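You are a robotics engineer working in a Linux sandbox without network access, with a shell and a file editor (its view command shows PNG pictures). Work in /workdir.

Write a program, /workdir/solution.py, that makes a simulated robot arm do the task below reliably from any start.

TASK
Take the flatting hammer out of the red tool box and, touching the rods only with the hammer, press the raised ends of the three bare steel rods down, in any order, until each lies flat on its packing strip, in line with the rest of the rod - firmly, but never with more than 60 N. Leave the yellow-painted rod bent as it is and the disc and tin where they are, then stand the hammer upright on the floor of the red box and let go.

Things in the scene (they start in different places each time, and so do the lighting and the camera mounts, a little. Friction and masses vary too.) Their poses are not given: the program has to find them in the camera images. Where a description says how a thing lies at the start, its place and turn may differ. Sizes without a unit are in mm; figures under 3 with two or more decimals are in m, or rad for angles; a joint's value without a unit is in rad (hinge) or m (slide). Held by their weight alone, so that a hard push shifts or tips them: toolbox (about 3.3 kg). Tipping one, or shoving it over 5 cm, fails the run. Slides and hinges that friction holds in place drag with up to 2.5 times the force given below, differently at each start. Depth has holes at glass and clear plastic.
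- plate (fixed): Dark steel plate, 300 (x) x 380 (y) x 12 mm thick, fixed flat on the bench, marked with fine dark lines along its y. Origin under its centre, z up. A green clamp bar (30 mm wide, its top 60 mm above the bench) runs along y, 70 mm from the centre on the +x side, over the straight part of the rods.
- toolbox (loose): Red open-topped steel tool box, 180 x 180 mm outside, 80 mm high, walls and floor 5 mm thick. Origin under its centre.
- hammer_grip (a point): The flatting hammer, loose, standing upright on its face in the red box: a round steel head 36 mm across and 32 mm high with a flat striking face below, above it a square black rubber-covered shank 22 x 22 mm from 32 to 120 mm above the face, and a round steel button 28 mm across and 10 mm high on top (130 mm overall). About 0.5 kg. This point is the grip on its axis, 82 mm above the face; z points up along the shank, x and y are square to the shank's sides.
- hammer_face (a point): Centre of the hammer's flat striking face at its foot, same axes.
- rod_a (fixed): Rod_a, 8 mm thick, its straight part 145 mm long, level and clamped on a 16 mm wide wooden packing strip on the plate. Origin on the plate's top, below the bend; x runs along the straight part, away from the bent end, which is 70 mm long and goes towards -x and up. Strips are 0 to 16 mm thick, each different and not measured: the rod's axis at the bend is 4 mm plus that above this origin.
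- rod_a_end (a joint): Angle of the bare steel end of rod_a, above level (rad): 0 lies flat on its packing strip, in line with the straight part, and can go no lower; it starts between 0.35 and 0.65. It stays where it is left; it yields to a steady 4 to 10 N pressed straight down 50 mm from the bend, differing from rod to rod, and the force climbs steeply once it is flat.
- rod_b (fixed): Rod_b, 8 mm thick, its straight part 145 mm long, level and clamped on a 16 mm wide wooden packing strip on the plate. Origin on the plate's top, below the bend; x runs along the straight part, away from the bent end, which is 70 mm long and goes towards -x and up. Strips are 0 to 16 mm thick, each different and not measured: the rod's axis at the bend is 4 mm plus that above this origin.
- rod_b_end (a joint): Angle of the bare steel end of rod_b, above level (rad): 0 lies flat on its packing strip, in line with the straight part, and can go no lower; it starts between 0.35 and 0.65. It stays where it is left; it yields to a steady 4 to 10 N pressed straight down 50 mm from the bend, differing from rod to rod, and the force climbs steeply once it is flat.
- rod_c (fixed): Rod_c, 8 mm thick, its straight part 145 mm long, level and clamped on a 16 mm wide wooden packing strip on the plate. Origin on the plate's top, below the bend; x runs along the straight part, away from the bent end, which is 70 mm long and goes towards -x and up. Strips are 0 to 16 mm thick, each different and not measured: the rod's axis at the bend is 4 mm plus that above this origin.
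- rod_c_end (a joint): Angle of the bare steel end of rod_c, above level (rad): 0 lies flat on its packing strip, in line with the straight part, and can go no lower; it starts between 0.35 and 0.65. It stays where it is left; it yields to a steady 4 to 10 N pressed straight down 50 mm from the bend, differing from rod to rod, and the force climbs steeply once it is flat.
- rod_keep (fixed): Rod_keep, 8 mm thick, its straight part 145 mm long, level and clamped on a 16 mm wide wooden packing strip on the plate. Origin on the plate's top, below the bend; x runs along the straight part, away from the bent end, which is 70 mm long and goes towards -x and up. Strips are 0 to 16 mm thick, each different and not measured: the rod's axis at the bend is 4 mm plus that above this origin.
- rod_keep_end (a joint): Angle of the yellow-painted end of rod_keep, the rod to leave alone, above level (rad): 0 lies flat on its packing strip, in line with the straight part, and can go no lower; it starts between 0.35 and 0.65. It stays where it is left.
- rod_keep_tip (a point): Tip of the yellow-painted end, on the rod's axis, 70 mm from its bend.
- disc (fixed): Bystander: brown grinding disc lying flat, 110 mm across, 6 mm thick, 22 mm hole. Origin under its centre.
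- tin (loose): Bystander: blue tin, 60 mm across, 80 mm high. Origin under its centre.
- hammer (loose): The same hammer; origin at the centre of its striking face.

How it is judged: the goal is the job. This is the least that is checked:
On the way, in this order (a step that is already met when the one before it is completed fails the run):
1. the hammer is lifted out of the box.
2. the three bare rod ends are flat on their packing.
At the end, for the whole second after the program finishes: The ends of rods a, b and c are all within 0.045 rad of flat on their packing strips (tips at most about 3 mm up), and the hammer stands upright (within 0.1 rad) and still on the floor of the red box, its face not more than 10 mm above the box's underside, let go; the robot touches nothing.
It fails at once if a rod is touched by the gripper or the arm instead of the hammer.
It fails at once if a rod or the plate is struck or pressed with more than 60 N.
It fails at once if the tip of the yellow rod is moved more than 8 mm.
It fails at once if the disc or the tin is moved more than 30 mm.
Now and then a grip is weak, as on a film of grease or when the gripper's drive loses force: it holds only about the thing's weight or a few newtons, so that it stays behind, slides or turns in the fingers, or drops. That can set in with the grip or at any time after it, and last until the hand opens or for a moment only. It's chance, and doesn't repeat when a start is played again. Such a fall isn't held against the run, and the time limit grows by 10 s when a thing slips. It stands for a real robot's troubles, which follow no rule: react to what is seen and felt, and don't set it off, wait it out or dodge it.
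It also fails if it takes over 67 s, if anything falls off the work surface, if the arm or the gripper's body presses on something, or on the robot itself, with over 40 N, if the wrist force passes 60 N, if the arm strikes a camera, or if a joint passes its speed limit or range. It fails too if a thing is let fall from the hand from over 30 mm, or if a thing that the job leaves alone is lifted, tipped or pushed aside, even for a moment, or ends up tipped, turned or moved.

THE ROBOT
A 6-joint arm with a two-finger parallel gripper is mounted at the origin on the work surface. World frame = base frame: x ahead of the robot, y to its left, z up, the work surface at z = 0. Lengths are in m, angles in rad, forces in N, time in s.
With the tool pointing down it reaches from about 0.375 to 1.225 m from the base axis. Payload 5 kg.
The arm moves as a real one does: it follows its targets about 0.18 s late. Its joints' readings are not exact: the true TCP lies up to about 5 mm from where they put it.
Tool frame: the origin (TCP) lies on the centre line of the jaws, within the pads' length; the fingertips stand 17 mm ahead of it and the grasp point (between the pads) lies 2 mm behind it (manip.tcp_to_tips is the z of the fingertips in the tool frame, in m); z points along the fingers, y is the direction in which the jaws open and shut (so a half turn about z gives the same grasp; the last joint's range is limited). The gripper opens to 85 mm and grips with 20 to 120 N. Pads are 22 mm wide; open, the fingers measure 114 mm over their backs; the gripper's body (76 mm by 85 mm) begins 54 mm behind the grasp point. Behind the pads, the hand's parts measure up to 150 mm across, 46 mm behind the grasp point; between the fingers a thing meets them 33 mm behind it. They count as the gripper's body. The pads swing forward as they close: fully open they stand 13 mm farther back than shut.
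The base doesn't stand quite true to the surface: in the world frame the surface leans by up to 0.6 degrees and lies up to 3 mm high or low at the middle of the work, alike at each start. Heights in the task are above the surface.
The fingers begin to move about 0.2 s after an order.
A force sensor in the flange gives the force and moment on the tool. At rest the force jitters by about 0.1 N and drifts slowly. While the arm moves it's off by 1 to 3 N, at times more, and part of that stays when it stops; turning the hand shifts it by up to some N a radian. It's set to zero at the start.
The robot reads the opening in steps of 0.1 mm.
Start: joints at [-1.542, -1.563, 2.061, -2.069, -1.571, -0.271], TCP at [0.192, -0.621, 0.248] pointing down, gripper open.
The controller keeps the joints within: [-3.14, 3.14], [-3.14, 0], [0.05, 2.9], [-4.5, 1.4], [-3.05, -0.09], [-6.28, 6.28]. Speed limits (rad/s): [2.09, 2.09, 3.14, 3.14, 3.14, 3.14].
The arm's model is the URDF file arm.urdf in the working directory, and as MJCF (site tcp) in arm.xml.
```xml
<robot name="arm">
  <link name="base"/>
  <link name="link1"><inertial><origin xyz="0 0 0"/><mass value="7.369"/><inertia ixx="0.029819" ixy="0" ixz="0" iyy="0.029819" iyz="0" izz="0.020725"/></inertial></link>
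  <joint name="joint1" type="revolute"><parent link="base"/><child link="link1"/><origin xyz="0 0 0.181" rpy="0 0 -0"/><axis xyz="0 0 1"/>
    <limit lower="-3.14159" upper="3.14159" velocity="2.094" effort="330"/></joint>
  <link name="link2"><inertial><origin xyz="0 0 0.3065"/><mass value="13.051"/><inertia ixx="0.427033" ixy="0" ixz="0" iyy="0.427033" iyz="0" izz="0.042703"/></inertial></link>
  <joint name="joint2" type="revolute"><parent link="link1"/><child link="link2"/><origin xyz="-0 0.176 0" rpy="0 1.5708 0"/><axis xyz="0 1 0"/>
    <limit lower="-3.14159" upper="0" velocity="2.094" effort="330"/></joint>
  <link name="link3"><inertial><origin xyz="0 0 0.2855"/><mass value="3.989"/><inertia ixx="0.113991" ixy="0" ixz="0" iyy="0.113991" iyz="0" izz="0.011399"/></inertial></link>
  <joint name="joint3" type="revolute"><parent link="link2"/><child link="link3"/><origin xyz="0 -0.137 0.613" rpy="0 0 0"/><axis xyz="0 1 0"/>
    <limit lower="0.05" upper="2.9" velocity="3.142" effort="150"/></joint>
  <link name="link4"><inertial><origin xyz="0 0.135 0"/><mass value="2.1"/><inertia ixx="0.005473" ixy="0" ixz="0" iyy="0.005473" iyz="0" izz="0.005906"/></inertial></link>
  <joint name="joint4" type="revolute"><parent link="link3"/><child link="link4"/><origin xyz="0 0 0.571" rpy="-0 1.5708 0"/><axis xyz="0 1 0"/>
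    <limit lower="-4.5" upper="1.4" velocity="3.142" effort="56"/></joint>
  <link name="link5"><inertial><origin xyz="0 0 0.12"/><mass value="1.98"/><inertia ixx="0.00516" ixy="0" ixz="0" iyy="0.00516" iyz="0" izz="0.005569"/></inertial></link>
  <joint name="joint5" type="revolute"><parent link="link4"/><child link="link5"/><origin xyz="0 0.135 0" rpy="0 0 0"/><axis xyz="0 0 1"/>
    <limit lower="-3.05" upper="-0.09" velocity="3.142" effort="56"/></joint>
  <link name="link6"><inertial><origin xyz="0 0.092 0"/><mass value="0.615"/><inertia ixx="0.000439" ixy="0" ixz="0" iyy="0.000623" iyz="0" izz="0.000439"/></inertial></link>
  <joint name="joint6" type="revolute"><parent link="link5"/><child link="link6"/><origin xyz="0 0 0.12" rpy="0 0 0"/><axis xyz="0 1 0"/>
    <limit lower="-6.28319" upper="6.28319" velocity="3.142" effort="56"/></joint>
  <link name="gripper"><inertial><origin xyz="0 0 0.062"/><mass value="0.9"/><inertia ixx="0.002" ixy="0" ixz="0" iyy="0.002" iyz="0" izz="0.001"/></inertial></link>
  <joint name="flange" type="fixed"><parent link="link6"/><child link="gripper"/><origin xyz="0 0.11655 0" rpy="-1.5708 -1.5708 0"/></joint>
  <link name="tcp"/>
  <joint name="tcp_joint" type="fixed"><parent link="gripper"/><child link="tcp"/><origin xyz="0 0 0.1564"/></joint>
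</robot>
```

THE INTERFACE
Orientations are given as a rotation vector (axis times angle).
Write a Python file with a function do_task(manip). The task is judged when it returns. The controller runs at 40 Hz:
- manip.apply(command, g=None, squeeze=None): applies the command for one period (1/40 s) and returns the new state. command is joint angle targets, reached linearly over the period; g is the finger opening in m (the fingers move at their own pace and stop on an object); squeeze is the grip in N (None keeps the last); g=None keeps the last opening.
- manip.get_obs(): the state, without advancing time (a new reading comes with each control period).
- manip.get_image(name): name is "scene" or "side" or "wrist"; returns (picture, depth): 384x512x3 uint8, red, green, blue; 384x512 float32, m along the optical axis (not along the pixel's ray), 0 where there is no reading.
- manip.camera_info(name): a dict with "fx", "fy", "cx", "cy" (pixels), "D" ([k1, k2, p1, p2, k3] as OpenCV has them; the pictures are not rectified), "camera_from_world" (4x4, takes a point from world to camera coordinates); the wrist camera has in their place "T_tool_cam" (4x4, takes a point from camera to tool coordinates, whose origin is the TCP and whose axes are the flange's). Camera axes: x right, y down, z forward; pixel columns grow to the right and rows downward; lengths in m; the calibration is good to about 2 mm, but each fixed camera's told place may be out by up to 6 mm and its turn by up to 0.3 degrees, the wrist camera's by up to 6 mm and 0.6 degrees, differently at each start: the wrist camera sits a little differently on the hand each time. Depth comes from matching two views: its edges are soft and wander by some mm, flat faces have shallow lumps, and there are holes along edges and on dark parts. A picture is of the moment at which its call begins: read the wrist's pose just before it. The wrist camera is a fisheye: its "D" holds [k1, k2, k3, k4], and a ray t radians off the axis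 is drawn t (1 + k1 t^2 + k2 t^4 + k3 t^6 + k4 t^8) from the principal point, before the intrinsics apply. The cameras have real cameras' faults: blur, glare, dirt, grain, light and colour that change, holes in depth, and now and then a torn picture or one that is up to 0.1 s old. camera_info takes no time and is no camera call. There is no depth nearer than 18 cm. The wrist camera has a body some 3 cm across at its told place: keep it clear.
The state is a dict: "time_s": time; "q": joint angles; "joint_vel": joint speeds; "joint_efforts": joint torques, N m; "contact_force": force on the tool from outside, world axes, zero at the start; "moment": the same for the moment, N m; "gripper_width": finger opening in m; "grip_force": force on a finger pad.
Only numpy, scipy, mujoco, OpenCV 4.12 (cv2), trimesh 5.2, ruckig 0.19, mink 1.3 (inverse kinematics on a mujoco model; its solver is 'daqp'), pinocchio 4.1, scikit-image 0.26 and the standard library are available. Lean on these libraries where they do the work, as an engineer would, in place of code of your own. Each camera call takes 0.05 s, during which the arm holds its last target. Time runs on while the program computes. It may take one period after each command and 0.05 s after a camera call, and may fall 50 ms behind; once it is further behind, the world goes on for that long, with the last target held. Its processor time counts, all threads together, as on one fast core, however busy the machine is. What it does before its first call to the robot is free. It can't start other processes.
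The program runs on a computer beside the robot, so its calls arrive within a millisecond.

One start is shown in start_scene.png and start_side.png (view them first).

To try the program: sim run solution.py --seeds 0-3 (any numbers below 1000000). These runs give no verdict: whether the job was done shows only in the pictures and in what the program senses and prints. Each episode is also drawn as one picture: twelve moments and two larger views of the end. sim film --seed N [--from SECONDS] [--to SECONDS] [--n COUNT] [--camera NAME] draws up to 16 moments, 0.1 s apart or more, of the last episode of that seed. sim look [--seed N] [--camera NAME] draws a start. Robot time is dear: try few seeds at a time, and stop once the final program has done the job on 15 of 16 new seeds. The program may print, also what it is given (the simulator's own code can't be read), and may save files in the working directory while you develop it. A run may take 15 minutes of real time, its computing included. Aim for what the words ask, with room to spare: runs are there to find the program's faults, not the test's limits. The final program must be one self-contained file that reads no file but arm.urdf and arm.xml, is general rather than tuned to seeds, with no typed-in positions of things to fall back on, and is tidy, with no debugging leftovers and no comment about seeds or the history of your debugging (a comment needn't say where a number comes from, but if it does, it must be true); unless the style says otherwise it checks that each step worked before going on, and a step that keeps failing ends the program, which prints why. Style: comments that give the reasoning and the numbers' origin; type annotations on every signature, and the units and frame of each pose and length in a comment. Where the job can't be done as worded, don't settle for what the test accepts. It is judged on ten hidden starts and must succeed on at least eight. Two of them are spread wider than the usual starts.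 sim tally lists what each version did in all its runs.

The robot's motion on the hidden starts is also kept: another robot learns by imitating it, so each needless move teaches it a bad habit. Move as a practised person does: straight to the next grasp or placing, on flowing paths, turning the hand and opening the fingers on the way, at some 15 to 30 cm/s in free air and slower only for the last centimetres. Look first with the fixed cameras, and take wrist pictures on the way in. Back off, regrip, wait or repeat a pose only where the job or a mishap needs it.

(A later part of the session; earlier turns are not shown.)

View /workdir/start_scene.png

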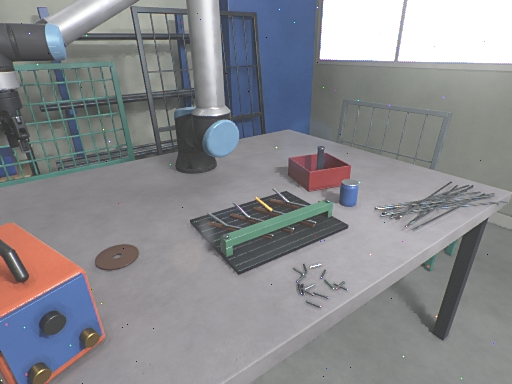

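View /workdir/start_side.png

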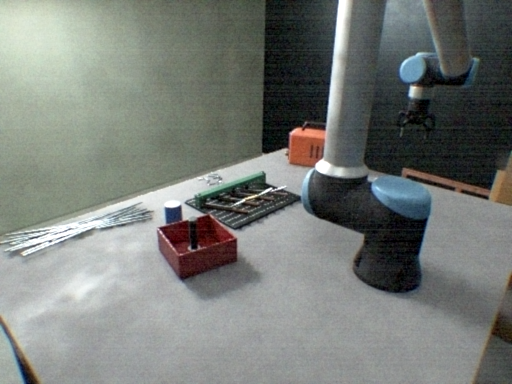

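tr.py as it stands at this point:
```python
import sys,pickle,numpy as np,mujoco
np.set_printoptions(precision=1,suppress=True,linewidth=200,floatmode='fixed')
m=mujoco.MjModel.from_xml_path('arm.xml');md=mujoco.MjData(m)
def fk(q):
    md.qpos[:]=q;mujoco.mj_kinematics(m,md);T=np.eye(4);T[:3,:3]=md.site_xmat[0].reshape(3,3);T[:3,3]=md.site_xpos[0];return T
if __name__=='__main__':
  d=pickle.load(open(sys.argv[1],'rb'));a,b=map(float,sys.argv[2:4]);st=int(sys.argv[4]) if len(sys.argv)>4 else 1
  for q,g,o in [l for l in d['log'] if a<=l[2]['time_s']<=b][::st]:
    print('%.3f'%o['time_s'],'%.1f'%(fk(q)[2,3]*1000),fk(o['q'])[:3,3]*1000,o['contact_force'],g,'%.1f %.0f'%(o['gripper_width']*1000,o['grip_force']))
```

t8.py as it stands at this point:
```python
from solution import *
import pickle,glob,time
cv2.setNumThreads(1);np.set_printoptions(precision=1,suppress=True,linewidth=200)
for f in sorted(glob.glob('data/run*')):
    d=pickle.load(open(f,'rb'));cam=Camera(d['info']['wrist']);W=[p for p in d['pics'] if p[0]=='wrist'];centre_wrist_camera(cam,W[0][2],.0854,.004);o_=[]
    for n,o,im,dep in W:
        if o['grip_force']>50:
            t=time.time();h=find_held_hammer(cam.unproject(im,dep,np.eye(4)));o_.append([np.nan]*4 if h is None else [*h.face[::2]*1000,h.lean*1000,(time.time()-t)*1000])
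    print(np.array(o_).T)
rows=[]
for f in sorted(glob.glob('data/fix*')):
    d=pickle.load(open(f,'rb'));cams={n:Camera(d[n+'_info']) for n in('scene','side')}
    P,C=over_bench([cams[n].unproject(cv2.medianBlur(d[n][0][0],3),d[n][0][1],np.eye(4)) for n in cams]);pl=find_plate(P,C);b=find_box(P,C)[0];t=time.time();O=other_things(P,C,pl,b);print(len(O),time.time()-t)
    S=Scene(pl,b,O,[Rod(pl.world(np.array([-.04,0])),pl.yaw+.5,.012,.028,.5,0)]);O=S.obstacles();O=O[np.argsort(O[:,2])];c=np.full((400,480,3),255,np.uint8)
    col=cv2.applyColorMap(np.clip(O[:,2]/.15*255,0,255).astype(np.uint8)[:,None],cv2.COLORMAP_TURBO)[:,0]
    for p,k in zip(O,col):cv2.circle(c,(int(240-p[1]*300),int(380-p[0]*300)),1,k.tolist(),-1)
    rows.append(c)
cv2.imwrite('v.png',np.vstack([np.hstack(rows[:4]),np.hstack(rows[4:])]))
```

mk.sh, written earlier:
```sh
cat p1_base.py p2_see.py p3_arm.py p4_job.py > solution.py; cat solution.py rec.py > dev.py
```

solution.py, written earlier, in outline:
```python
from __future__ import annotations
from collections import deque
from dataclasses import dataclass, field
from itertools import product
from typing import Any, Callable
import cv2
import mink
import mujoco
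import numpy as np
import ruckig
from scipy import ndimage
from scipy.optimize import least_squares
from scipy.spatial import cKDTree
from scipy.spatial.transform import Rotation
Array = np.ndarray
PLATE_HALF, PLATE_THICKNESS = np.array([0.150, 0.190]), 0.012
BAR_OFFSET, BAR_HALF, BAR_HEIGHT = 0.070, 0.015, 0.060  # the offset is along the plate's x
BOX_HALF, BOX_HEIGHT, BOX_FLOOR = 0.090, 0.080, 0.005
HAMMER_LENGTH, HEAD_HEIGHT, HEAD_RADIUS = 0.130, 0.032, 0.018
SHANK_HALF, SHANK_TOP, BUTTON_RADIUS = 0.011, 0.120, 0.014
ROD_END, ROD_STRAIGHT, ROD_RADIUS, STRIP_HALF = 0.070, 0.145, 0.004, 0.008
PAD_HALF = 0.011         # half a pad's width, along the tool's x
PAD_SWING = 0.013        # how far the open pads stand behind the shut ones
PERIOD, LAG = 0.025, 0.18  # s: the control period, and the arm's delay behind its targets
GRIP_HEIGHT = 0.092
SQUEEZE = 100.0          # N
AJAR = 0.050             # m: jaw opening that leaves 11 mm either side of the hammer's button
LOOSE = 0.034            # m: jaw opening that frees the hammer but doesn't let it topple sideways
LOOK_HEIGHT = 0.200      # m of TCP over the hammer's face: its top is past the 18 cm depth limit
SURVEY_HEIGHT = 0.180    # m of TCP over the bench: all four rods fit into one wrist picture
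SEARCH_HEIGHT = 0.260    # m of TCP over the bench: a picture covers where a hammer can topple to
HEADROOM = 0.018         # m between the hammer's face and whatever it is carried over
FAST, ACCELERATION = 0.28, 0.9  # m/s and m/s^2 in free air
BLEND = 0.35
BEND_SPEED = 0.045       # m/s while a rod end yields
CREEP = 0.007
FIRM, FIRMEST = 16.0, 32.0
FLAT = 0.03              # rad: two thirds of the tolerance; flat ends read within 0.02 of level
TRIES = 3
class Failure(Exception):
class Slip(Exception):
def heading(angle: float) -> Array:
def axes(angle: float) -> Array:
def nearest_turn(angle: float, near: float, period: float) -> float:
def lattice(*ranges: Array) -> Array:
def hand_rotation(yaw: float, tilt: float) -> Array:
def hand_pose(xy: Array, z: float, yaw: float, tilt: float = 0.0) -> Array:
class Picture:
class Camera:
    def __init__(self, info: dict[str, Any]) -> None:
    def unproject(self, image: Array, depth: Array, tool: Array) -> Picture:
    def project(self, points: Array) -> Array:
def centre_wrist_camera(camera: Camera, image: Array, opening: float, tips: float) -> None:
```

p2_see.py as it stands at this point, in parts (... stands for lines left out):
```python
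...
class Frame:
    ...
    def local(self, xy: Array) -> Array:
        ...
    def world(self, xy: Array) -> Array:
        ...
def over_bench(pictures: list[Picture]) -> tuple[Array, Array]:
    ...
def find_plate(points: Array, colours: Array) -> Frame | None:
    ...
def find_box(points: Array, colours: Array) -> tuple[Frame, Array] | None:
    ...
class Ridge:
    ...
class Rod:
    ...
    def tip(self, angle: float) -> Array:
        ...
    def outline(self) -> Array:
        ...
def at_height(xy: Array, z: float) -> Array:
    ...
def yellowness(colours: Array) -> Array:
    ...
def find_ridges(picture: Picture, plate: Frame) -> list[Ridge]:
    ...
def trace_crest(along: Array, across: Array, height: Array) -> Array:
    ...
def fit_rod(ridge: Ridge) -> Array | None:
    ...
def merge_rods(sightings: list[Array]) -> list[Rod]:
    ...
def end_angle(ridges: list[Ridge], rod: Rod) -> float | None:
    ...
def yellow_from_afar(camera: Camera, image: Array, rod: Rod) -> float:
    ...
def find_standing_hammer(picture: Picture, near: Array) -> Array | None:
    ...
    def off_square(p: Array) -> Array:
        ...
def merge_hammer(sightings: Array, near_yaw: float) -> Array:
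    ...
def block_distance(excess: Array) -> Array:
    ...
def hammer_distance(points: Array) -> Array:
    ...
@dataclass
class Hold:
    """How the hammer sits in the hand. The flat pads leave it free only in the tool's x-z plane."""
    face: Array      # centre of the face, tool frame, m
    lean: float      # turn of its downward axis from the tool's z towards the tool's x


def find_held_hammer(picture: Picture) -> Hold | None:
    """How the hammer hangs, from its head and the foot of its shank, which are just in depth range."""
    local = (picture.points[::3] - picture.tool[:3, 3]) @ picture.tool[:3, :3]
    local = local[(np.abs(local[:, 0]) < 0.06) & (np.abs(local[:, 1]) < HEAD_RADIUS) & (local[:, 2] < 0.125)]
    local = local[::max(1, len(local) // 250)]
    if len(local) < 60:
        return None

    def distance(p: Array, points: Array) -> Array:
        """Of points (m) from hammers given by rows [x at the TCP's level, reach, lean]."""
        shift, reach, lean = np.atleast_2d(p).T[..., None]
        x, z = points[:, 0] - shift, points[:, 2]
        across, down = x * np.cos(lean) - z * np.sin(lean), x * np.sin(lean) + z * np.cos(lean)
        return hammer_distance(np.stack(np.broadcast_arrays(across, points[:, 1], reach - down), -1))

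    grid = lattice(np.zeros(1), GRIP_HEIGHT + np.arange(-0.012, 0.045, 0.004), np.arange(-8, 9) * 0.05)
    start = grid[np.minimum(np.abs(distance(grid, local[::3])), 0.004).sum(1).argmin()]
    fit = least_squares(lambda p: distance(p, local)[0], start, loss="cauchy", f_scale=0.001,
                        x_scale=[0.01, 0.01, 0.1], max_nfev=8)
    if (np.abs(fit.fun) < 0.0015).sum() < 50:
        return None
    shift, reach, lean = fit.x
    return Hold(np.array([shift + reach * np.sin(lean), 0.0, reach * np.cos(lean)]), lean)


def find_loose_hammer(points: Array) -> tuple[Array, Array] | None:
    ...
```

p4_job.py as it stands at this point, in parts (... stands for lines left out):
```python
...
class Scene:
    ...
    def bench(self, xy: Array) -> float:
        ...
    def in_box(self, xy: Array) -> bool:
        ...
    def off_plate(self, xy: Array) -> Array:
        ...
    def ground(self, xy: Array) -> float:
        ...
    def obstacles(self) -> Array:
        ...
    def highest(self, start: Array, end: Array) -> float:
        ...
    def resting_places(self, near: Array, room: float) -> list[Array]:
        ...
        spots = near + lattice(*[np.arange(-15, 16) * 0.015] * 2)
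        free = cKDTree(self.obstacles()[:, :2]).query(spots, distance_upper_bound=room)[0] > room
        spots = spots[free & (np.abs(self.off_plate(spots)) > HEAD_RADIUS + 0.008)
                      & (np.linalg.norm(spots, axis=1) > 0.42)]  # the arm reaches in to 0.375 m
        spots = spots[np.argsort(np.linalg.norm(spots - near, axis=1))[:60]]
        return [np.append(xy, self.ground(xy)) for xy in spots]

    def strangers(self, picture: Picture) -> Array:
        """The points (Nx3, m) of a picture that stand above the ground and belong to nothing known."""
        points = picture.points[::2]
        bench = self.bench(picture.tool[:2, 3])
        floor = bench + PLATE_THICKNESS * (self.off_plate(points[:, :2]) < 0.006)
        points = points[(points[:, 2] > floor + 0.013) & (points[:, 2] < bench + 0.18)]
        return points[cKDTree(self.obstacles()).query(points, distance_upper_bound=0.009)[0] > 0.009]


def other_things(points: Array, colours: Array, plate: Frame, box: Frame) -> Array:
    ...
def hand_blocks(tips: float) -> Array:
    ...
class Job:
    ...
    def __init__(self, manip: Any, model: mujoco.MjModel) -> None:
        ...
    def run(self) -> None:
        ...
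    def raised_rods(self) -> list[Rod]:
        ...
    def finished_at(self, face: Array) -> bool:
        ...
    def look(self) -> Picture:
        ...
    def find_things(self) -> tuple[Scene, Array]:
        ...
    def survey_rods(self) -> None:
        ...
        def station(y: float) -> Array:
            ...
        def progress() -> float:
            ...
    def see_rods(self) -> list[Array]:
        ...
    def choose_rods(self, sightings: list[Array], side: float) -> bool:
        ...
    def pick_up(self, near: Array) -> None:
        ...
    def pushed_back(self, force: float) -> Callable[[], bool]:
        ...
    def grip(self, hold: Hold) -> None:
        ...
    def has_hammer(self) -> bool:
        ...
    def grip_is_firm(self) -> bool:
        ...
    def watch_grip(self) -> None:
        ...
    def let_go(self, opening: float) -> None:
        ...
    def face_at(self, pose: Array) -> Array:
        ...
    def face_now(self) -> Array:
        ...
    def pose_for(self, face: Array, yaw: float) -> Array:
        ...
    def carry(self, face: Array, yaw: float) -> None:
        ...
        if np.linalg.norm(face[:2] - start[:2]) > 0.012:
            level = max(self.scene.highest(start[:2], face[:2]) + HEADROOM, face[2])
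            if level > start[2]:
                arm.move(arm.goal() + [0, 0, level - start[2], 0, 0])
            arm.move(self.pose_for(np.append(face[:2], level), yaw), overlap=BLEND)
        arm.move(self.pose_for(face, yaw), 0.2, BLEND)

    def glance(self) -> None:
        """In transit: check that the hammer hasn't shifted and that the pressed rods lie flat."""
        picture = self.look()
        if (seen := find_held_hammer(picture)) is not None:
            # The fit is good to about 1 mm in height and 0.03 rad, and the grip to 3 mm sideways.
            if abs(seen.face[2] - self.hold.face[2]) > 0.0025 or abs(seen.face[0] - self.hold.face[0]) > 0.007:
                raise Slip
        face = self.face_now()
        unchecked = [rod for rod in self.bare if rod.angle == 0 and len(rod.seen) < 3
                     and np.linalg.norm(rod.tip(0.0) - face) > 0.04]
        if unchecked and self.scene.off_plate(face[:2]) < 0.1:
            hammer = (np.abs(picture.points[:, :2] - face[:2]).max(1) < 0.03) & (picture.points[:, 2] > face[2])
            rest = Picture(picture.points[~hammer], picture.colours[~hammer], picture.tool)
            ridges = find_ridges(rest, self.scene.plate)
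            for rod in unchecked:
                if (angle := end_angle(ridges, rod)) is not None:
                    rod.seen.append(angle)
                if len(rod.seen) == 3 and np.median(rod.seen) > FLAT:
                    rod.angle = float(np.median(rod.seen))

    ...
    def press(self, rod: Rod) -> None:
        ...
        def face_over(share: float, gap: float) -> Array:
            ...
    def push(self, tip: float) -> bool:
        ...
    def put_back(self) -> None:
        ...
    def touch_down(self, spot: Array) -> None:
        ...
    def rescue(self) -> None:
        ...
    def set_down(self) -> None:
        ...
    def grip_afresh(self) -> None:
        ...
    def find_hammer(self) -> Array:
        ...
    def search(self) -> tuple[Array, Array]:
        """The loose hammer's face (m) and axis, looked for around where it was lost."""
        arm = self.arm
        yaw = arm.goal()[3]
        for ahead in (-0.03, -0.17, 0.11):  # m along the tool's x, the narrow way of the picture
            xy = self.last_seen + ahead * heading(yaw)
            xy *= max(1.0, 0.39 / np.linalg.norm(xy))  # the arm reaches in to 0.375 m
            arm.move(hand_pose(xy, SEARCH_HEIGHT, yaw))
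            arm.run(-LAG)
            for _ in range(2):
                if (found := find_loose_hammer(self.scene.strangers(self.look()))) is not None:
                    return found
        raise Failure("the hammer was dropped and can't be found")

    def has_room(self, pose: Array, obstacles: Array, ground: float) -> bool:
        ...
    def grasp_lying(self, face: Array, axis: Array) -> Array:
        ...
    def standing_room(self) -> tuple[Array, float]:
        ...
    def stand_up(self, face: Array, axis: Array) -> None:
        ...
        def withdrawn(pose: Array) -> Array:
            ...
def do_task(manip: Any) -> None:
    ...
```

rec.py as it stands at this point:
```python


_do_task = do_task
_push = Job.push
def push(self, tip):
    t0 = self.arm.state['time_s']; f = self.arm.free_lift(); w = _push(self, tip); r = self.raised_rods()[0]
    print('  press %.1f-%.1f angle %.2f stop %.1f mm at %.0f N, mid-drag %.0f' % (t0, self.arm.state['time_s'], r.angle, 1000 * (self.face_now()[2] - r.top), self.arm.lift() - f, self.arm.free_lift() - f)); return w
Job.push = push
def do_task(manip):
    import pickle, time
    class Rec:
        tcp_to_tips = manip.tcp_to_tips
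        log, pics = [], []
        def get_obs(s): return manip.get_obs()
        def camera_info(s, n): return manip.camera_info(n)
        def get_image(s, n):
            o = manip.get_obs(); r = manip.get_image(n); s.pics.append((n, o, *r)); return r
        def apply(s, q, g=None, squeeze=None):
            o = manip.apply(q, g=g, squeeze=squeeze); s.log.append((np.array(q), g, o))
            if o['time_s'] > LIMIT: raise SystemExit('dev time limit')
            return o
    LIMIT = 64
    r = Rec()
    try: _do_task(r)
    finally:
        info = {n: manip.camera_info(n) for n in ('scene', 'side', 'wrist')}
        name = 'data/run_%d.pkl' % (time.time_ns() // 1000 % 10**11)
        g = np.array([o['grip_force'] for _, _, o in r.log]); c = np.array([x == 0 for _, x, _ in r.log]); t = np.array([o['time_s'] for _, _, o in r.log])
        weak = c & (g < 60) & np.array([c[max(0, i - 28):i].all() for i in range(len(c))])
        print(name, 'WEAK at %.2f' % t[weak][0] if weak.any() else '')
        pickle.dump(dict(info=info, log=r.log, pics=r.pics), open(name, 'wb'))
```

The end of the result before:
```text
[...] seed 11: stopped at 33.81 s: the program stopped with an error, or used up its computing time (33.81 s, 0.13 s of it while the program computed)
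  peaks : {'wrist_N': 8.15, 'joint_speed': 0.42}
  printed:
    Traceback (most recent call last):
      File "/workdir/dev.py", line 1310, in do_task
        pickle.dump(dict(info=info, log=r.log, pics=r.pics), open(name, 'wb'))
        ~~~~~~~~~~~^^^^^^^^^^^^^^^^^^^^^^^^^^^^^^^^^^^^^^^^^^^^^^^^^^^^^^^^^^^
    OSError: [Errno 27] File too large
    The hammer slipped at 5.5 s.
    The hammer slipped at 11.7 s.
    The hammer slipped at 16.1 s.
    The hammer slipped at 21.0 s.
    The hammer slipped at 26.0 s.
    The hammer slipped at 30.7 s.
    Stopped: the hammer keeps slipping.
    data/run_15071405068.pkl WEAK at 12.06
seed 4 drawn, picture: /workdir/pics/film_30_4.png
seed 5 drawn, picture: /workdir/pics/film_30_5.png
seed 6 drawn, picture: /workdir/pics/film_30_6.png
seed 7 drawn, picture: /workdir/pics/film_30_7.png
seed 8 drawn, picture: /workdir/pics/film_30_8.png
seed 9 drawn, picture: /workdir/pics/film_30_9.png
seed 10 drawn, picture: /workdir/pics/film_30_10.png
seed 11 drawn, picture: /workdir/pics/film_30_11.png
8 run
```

```bash
cd /workdir; ls -la data/run_150*; ulimit -f; cat > salv.py <<'E'
import pickle,glob,os
for f in glob.glob('data/run_150*'):
    u=pickle._Unpickler(open(f,'rb'))
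    try: u.load();continue
    except Exception as e: pass
    st=sum(u.metastack,[])+u.stack
    i=[k for k,x in enumerate(st) if isinstance(x,str) and x=='pics'][0]
    d=dict(info=st[i-3],log=st[i-1],pics=[x for x in st[i+1:] if isinstance(x,tuple) and len(x)==4 and isinstance(x[0],str)])
    pickle.dump(d,open(f,'wb'));print(f,len(d['log']),len(d['pics']))
E
python salv.py; cat > t8.py <<'E'
from solution import *
from tr import fk
import pickle,glob,time,sys
cv2.setNumThreads(1);np.set_printoptions(precision=1,suppress=True,linewidth=200)
for f in sorted(glob.glob(sys.argv[1])):
    d=pickle.load(open(f,'rb'));cam=Camera(d['info']['wrist']);W=[p for p in d['pics'] if p[0]=='wrist'];centre_wrist_camera(cam,W[0][2],.0854,.004);o_=[]
    for n,o,im,dep in W:
        if o['grip_force']>5:
            t=time.time();h=find_held_hammer(cam.unproject(im,dep,np.eye(4)));o_.append([o['time_s'],fk(o['q'])[2,3]*1000]+([np.nan]*4 if h is None else [*h.face[::2]*1000,h.lean*1000,(time.time()-t)*1000]))
    print(f);print(np.array(o_).T[:,:24])
E
python t8.py 'data/run_150[01]*'
```

```text
-rw-r--r-- 1 agent agent 67108864 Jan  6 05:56 data/run_15009170140.pkl
-rw-r--r-- 1 agent agent 67108864 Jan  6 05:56 data/run_15010277983.pkl
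-rw-r--r-- 1 agent agent 67108864 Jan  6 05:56 data/run_15017255630.pkl
-rw-r--r-- 1 agent agent 67108864 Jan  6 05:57 data/run_15023501999.pkl
-rw-r--r-- 1 agent agent 67108864 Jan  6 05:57 data/run_15066274269.pkl
-rw-r--r-- 1 agent agent 67108864 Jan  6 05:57 data/run_15068051216.pkl
-rw-r--r-- 1 agent agent 67108864 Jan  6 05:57 data/run_15071405068.pkl
-rw-r--r-- 1 agent agent 67108864 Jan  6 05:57 data/run_15074901204.pkl
unlimited
data/run_15068051216.pkl 1238 48
data/run_15010277983.pkl 1066 48
data/run_15074901204.pkl 1593 48
data/run_15017255630.pkl 1221 48
data/run_15066274269.pkl 1237 48
data/run_15023501999.pkl 1278 48
data/run_15009170140.pkl 987 48
data/run_15071405068.pkl 1157 48
data/run_15009170140.pkl
[[  5.0   5.2   5.3   5.4   5.5   5.7  10.2  10.3  10.5  10.6  10.7  10.8  11.0]
 [ 98.9  99.2  99.7 101.1 108.2 121.4  98.6  98.9  99.3 100.6 107.1 119.7 133.5]
 [ 46.7  41.0  44.9  44.0  37.0  34.8  43.2  42.8  43.1  39.9  35.5  30.2  35.1]
 [125.1 125.3 125.9 126.6 102.3 112.2 124.3 125.0 124.5 125.8 131.1 110.5 122.8]
 [327.0 253.4 295.9 288.0 281.2 195.7 329.0 316.2 322.7 276.2 200.8 183.0 223.4]
 [ 12.2  11.3  11.2  11.1  11.0  11.1  11.2  11.2  11.1  11.2  10.9  11.5  12.3]]
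data/run_15010277983.pkl
[[  5.4   5.5   5.6   5.8   5.9   6.0  11.4  11.5  11.6  11.7  11.9  12.0  12.1  12.2]
 [ 99.6  99.8 100.1 100.6 102.9 107.1  99.4  99.6  99.9 101.8 110.8 116.4 118.0 120.0]
 [ 44.5  38.3  38.0  37.2  36.7  34.4  46.8  33.6  33.5  36.3  35.6  34.1  33.0  32.6]
 [124.7  94.9  95.2  94.4  94.1  95.6 124.9  92.5  92.8 126.5 104.9 110.2 110.9 111.0]
 [286.1 300.8 288.7 276.5 260.2 230.7 320.0  26.5  36.1 167.7 217.2 178.4 158.2 150.6]
 [ 12.6  12.0  11.9  11.7  11.7  11.5  11.6  11.5  11.6  11.1  11.6  11.5  11.8  11.1]]
data/run_15017255630.pkl
[[  5.7   5.8   5.9   6.0   6.2   6.3  10.5  10.6  10.7  10.8  11.0  11.1  11.2]
 [ 98.7  98.9  99.4 100.9 108.9 122.4  99.4  99.7 100.1 101.4 108.4 121.6 135.6]
 [ 40.3  36.3  38.0  37.4  37.5  34.6  36.1  45.9  37.9  39.4  36.6  36.8  41.9]
 [123.7 123.9 123.8 125.4 101.5 112.7 124.3 124.8 125.3  96.1 131.6 110.7 122.4]
 [238.3 172.5 205.2 186.7 272.7 178.3 153.7 285.7 179.8 320.8 146.9 201.4 244.3]
 [ 11.8  10.7  11.0  11.4  11.2  11.7  10.5  11.4  10.4  11.5  10.8  10.7  11.5]]
```

```bash
cd /workdir; cat > ed.py <<'E'
def sub(f,*pairs):
    s=open(f).read()
    for a,b in pairs:
        assert a in s,a
        s=s.replace(a,b)
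    open(f,'w').write(s)
E
python - <<'E'
from ed import sub
sub('p2_see.py',('''def find_held_hammer(picture: Picture) -> Hold | None:
    """How the hammer hangs, from its head and the foot of its shank, which are just in depth range."""
    local = (picture.points[::3] - picture.tool[:3, 3]) @ picture.tool[:3, :3]
    local = local[(np.abs(local[:, 0]) < 0.06) & (np.abs(local[:, 1]) < HEAD_RADIUS) & (local[:, 2] < 0.125)]
''','''def find_held_hammer(local: Array) -> Hold | None:
    """How the hammer hangs, from points (Nx3, tool frame, m) on its head and the foot of its shank."""
'''),("if (np.abs(fit.fun) < 0.0015).sum() < 50:","if (np.abs(fit.fun) < 0.0015).mean() < 0.6:"))
sub('p4_job.py',('''    def strangers(self, picture: Picture) -> Array:
        """The points (Nx3, m) of a picture that stand above the ground and belong to nothing known."""
        points = picture.points[::2]
        bench = self.bench(picture.tool[:2, 3])
''','''    def strangers(self, points: Array, near: Array) -> Array:
        """Of points (Nx3, m) around [x, y], those above the ground that belong to nothing known."""
        bench = self.bench(near)
'''),(" & (points[:, 2] < bench + 0.18)]","]"),
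("find_loose_hammer(self.scene.strangers(self.look()))) is","find_loose_hammer(self.scene.strangers(self.look().points[::2], xy))) is"),
("find_held_hammer(","self.see_hold("),
('''    def glance(self)''','''    def see_hold(self, picture: Picture) -> Hold | None:
        """How the hammer hangs in a wrist picture; only its lower part is within depth range."""
        tcp, turn = picture.tool[:3, 3], picture.tool[:3, :3]
        points = picture.points[::3]
        below = (np.abs((points - tcp) @ turn) < [0.06, HEAD_RADIUS, 0.125]).all(1)
        return find_held_hammer((self.scene.strangers(points[below], tcp[:2]) - tcp) @ turn)

    def glance(self)'''))
sub('rec.py',("pics=r.pics)","pics=[(n, o, cv2.imencode('.jpg', a, [1, 97])[1], cv2.imencode('.png', (np.minimum(b, 6) * 1e4).astype(np.uint16))[1]) for n, o, a, b in r.pics[:220]])"))
E
sh mk.sh; cat > t8.py <<'E'
from solution import *
from tr import fk
import pickle,glob,time,sys
cv2.setNumThreads(1);np.set_printoptions(precision=1,suppress=True,linewidth=220)
def load(f):
    d=pickle.load(open(f,'rb'))
    d['pics']=[(n,o,a,b) if a.ndim==3 else (n,o,cv2.imdecode(a,1),cv2.imdecode(b,-1).astype(np.float32)/1e4) for n,o,a,b in d['pics']]
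    class M:
        tcp_to_tips=.017
        def camera_info(s,n):return d['info'][n]
        def get_obs(s):return d['log'][0][2]
        def get_image(s,n):return [p for p in d['pics'] if p[0]==n][0][2:]
    J=Job(M(),mujoco.MjModel.from_xml_path('arm.xml'));cam=J.cameras['wrist'];W=[p for p in d['pics'] if p[0]=='wrist'];centre_wrist_camera(cam,W[0][2],.0854,.004)
    P=[(o,cam.unproject(im,dep,fk(o['q']))) for n,o,im,dep in W[1:]]
    J.sight=[r for o,p in P[:7] for r in map(fit_rod,find_ridges(p,J.scene.plate)) if r is not None]
    assert J.choose_rods(J.sight,1)
    return d,J,P
if __name__=='__main__':
  for f in sorted(glob.glob(sys.argv[1])):
    d,J,P=load(f);o_=[]
    for o,p in P:
        if o['grip_force']>5:
            t=time.time();h=J.see_hold(p);o_.append([o['time_s'],p.tool[2,3]*1000]+([np.nan]*4 if h is None else [*h.face[::2]*1000,h.lean*1000,(time.time()-t)*1000]))
    print(f);print(np.array(o_).T[:,:24])
E
python t8.py 'data/run_1*[0-4].pkl'; sim film --seed 9 --from 12 --to 25 --n 16 --camera side
```

```text
data/run_14460824034.pkl
[[ 10.2  10.3  10.4  13.3  13.5  13.6  15.0  15.2  15.3  17.9  18.0  18.1]
 [196.6 195.0 186.2 175.3 175.3 172.6 174.9 175.2 173.9 193.0 195.7 196.3]
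 [ -1.2  -1.4  -1.3  -1.2  -1.1  -1.4  -1.4  -1.2  -1.1  -1.3  -1.2  -1.3]
 [ 92.6  92.6  92.8  92.7  92.8  92.7  92.7  92.7  92.8  92.6  92.8  92.7]
 [ -0.7  -6.7  -0.9  -0.5   6.5  -4.9  -4.6   1.9   0.7  -4.3  -1.2  -1.2]
 [ 11.9  11.1  11.1  11.5  10.8  15.5  11.8  11.1  11.0  11.1  11.1  11.0]]
data/run_15009170140.pkl
[[  5.0   5.2   5.3   5.4   5.5   5.7  10.2  10.3  10.5  10.6  10.7  10.8  11.0]
 [ 98.9  99.2  99.7 101.1 108.2 121.4  98.6  98.9  99.3 100.6 107.1 119.7 133.5]
 [ -0.1  -0.0   0.1   0.0  -0.1  -0.2  -2.8  -2.7  -2.2  -2.7  -2.8  -2.9  -2.4]
 [ 93.0  93.1  93.1  93.0  93.0  93.0  92.8  92.8  93.0  92.7  92.7  92.7  92.8]
 [-12.0  -8.6  -6.0  -7.4 -12.6 -13.9  15.0   9.6  23.5   9.1   9.7   1.0  13.2]
 [ 13.8  14.2  14.9  14.2  10.4  10.5  10.6  10.3  10.0  10.3  10.6  10.2   9.5]]
data/run_15010277983.pkl
[[  5.4   5.5   5.6   5.8   5.9   6.0  11.4  11.5  11.6  11.7  11.9  12.0  12.1  12.2]
 [ 99.6  99.8 100.1 100.6 102.9 107.1  99.4  99.6  99.9 101.8 110.8 116.4 118.0 120.0]
 [  0.0  -0.0  -0.2  -0.4   0.2   0.2  -0.4  -0.5  -0.1  -0.0   0.0  -0.1  -0.2  -0.0]
 [ 92.6  92.6  92.4  92.4  92.6  92.5  92.3  92.2  92.4  92.4  92.5  92.5  92.3  92.4]
 [-13.2 -16.1 -20.5 -26.0 -13.7  -8.0 -19.2 -23.2 -12.5  -7.4  -7.7 -14.0 -14.9 -13.6]
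 [ 10.0   9.8   9.8  10.3   9.9   9.3  13.1  13.6  13.7  10.0  10.8  11.3  10.3  11.6]]
data/run_15017255630.pkl
[[  5.7   5.8   5.9   6.0   6.2   6.3  10.5  10.6  10.7  10.8  11.0  11.1  11.2]
 [ 98.7  98.9  99.4 100.9 108.9 122.4  99.4  99.7 100.1 101.4 108.4 121.6 135.6]
 [  0.0  -0.2  -0.2  -0.2  -0.3  -0.2   0.9   1.1   1.3   1.2   1.3   1.4   1.6]
 [ 92.1  92.0  92.0  92.0  92.0  92.1  92.4  92.5  92.6  92.5  92.6  92.6  92.7]
 [  0.9  -9.7  -8.4  -9.0 -11.9  -7.6 -19.5 -11.6 -11.2  -9.0  -5.9  -6.0  -1.9]
 [ 13.1  12.8  13.3  13.6   8.6  12.4  13.4  13.5  13.5  14.2  13.8  10.0  13.9]]
data/run_15074901204.pkl
[[  5.5   5.7   5.8   5.9   6.0   6.2   6.3  11.7  11.8  11.9  12.1  12.2  12.3]
 [ 99.3  99.5 100.0 101.3 108.3 121.3 134.8 100.0 100.2 100.6 101.0 104.6 116.6]
 [ -0.4  -0.4  -0.2  -0.3  -0.3  -0.1  -0.3  -0.5  -0.4  -0.6  -0.5  -0.5  -0.6]
 [ 92.0  91.9  92.0  91.9  91.8  91.8  91.9  92.6  92.5  92.4  92.4  92.4  92.4]
 [  2.6  -2.0   4.5   3.1   4.7   8.2   2.8   2.2   4.3   1.1   1.1   0.4  -4.4]
 [ 10.0   9.7  10.7  10.1  10.3   9.8   9.8  10.1   9.6   9.7   9.7  10.5  10.6]]
picture: /workdir/pics/part_0_9.png
```

View /workdir/pics/part_0_9.png

```bash
cd /workdir; python tr.py data/run_15071405068.pkl 11.6 13.2 3; echo; python tr.py data/run_15066274269.pkl 28.1 29.5 3; echo;python tr.py data/run_15074901204.pkl 36.4 37.8 3; sim run dev.py --seeds 4-5 | cut -c1-200 | sed 's/(forces.*limit)//'
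```

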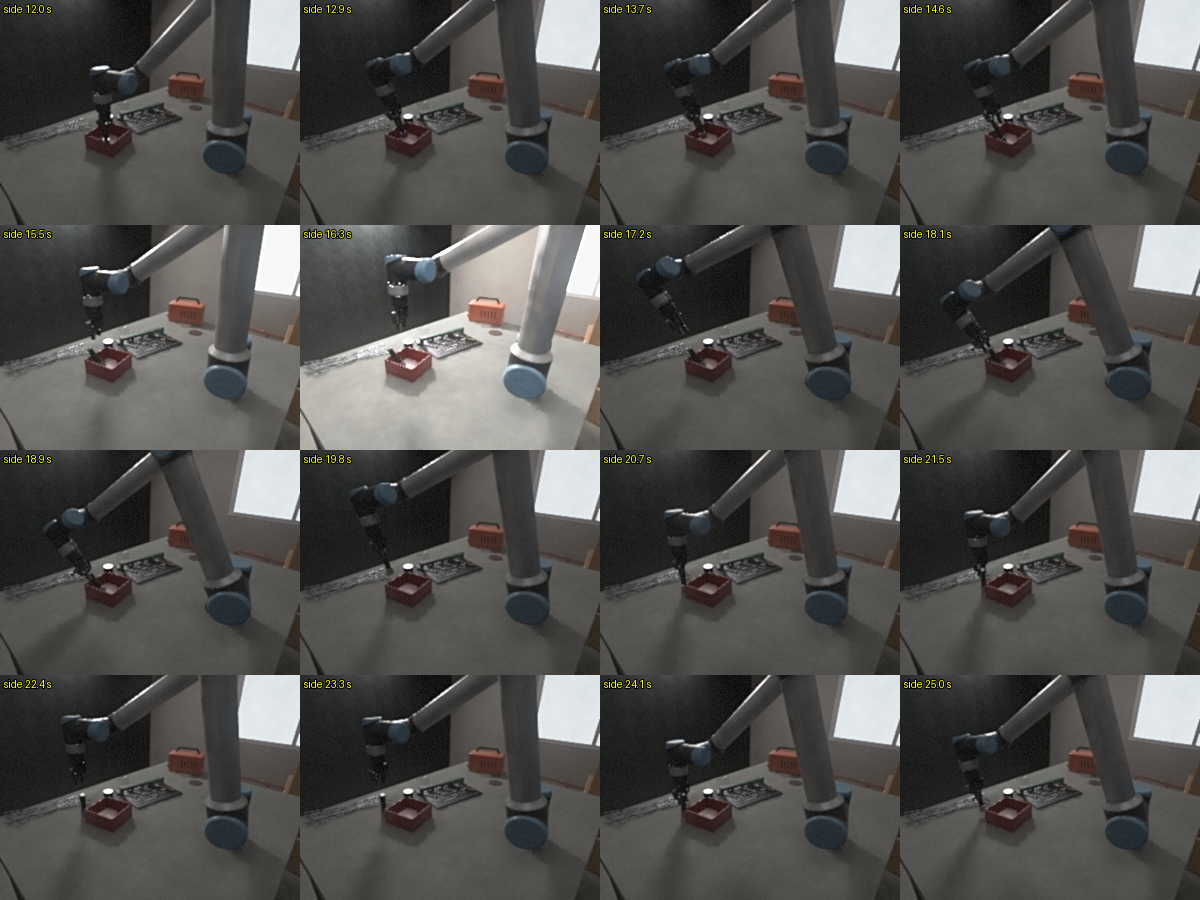

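```text
11.608 98.6 [437.6 399.0  98.9] [ 5.3  3.5 -1.3] 0.0 20.7 98
11.683 100.1 [437.7 399.0  98.9] [2.1 1.2 4.8] 0.0 20.7 97
11.808 100.1 [437.3 398.9  99.2] [ 2.9  2.0 -3.8] 0.0 20.7 98
11.933 102.5 [437.3 398.8  99.6] [ 2.5  1.7 -3.2] 0.0 21.5 40
12.058 115.1 [438.0 399.0 101.1] [ 0.8  1.7 -3.8] 0.0 21.5 39
12.183 131.7 [442.9 400.5 108.7] [ 0.8  1.7 -4.7] 0.0 21.5 38
12.308 139.6 [452.1 403.3 122.3] [ 2.9  0.6 -2.6] 0.0 21.5 26
12.433 139.4 [459.3 405.4 133.5] [ 3.8  2.5 -5.0] 0.0 19.0 99
12.508 138.7 [461.2 405.8 136.6] [ 3.0  1.5 -4.8] 0.0 18.9 98
12.583 137.9 [462.0 406.0 137.8] [ 3.6  1.4 -5.2] 0.0 18.9 98
12.658 137.2 [462.3 406.1 137.9] [ 2.9  2.1 -5.7] 0.0 18.9 98
12.733 136.4 [462.3 406.1 137.5] [ 3.3  1.4 -5.4] 0.0 18.9 98
12.808 135.7 [462.4 406.1 136.9] [ 3.1  1.5 -5.2] 0.0 18.9 98
12.883 134.9 [462.4 406.1 136.2] [ 3.6  1.9 -5.0] 0.0 18.9 98
12.958 134.2 [462.4 406.1 135.5] [ 3.2  1.9 -5.1] 0.0 18.9 98
13.033 133.4 [462.4 406.1 134.8] [ 3.1  1.6 -4.8] 0.0 18.9 98
13.108 132.7 [462.4 406.1 134.1] [ 3.2  2.1 -4.5] 0.0 18.9 98
13.183 131.9 [462.4 406.1 133.3] [ 3.5  2.2 -4.7] 0.0 18.9 98

28.100 100.2 [530.4 345.4 100.2] [9.1 5.7 2.3] 0.0 20.7 97
28.225 101.5 [530.1 345.3 100.5] [ 9.7  5.7 -3.1] 0.0 20.7 98
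28.350 102.2 [530.1 345.3 101.0] [ 8.7  6.0 -1.9] 0.0 21.8 21
28.475 112.0 [530.0 345.3 102.4] [ 9.2  5.5 -2.7] 0.0 21.8 20
28.600 132.8 [530.0 345.3 110.1] [ 8.9  5.8 -2.4] 0.0 21.8 19
28.725 151.1 [530.5 345.7 126.2] [ 8.4  4.9 -4.9] 0.0 20.4 98
28.850 154.0 [533.9 348.1 142.8] [ 8.6  5.2 -3.0] 0.0 20.4 98
28.975 146.8 [539.3 352.3 149.7] [ 9.2  6.0 -3.3] 0.0 20.4 98
29.100 143.9 [543.4 355.8 147.7] [ 9.4  7.1 -6.0] 0.0 20.4 98
29.175 143.1 [544.6 356.9 145.7] [ 9.5  7.0 -5.8] 0.0 20.4 98
29.250 142.4 [545.1 357.4 144.2] [ 8.8  5.9 -5.6] 0.0 20.4 98
29.325 141.6 [545.4 357.7 143.2] [ 9.2  6.5 -5.6] 0.0 20.4 98
29.400 140.9 [545.5 357.8 142.3] [ 9.0  5.7 -5.9] 0.0 20.4 98
29.475 140.1 [545.6 357.9 141.5] [ 8.5  5.9 -5.6] 0.0 20.4 98

36.400 95.2 [683.3 385.8  95.4] [-1.7  3.4  0.6] 0.0 20.7 97
36.525 96.6 [683.2 385.8  95.5] [-1.7  3.3 -3.4] 0.0 20.7 98
36.650 96.8 [683.0 385.7  96.0] [-2.6  3.5 -1.5] 0.0 21.8 14
36.775 102.2 [683.4 385.9  96.8] [-2.3  2.8 -1.9] 0.0 21.9 12
36.900 117.1 [686.9 387.1 100.9] [-2.0  3.0 -2.3] 0.0 21.9 11
37.025 134.1 [697.0 390.5 112.0] [-1.0  2.9 -0.6] 0.0 21.8 6
37.150 143.7 [709.0 394.5 127.2] [-1.6  4.3  0.4] 0.0 11.6 0
37.225 144.3 [713.9 396.1 134.7] [-1.5  4.0 -0.9] 0.0 0.7 0
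37.300 143.5 [716.4 397.0 139.6] [-0.8  4.3  0.1] 0.0 0.0 0
37.375 142.8 [717.5 397.4 141.9] [-1.6  3.7 -0.5] 0.0 0.0 0
37.450 142.1 [718.0 397.6 142.6] [-2.3  3.6 -0.5] 0.0 0.0 0
37.525 141.3 [718.2 397.7 142.5] [-1.8  3.4 -0.9] 0.0 0.0 0
37.600 140.6 [718.4 397.8 142.0] [-2.1  3.5 -1.5] 0.0 0.0 0
37.675 139.9 [718.6 397.8 141.4] [-2.1  4.1 -0.8] 0.0 0.0 0
37.750 139.1 [718.7 397.9 140.8] [-2.1  4.0 -1.4] 0.0 0.0 0
seed 4: ran (23.16 s, 0.36 s of it while the program computed)
  peaks : {'wrist_N': 25.85, 'joint_speed': 0.3}
  printed:
      press 7.7-9.3 angle 0.52 stop 0.8 mm at 26 N, mid-drag 16
      press 10.2-11.9 angle 0.63 stop 0.3 mm at 16 N, mid-drag 5
      press 12.8-14.5 angle 0.54 stop 0.0 mm at 18 N, mid-drag 7
      press 15.4-17.4 angle 0.74 stop -0.2 mm at 27 N, mid-drag 9
      press 19.1-20.7 angle 0.34 stop -0.3 mm at 27 N, mid-drag 10
    Stopped: a rod's end still stands 0.77 rad up after 3 presses.
    data/run_15172872497.pkl 
seed 5: ran (22.77 s, 0.33 s of it while the program computed)
  peaks : {'wrist_N': 22.7, 'joint_speed': 0.45}
  printed:
      press 7.8-9.6 angle 0.56 stop -0.4 mm at 16 N, mid-drag 5
      press 10.5-12.2 angle 0.32 stop 9.6 mm at 21 N, mid-drag 11
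      press 13.0-14.6 angle 0.32 stop -0.8 mm at 23 N, mid-drag 8
      press 15.8-17.2 angle 0.56 stop 2.5 mm at 17 N, mid-drag 6
      press 18.4-20.3 angle 0.56 stop -0.8 mm at 23 N, mid-drag 10
    Stopped: a rod's end still stands 0.48 rad up after 3 presses.
    data/run_15171411399.pkl 
seed 4 drawn, picture: /workdir/pics/film_32_4.png
seed 5 drawn, picture: /workdir/pics/film_32_5.png
2 run
```

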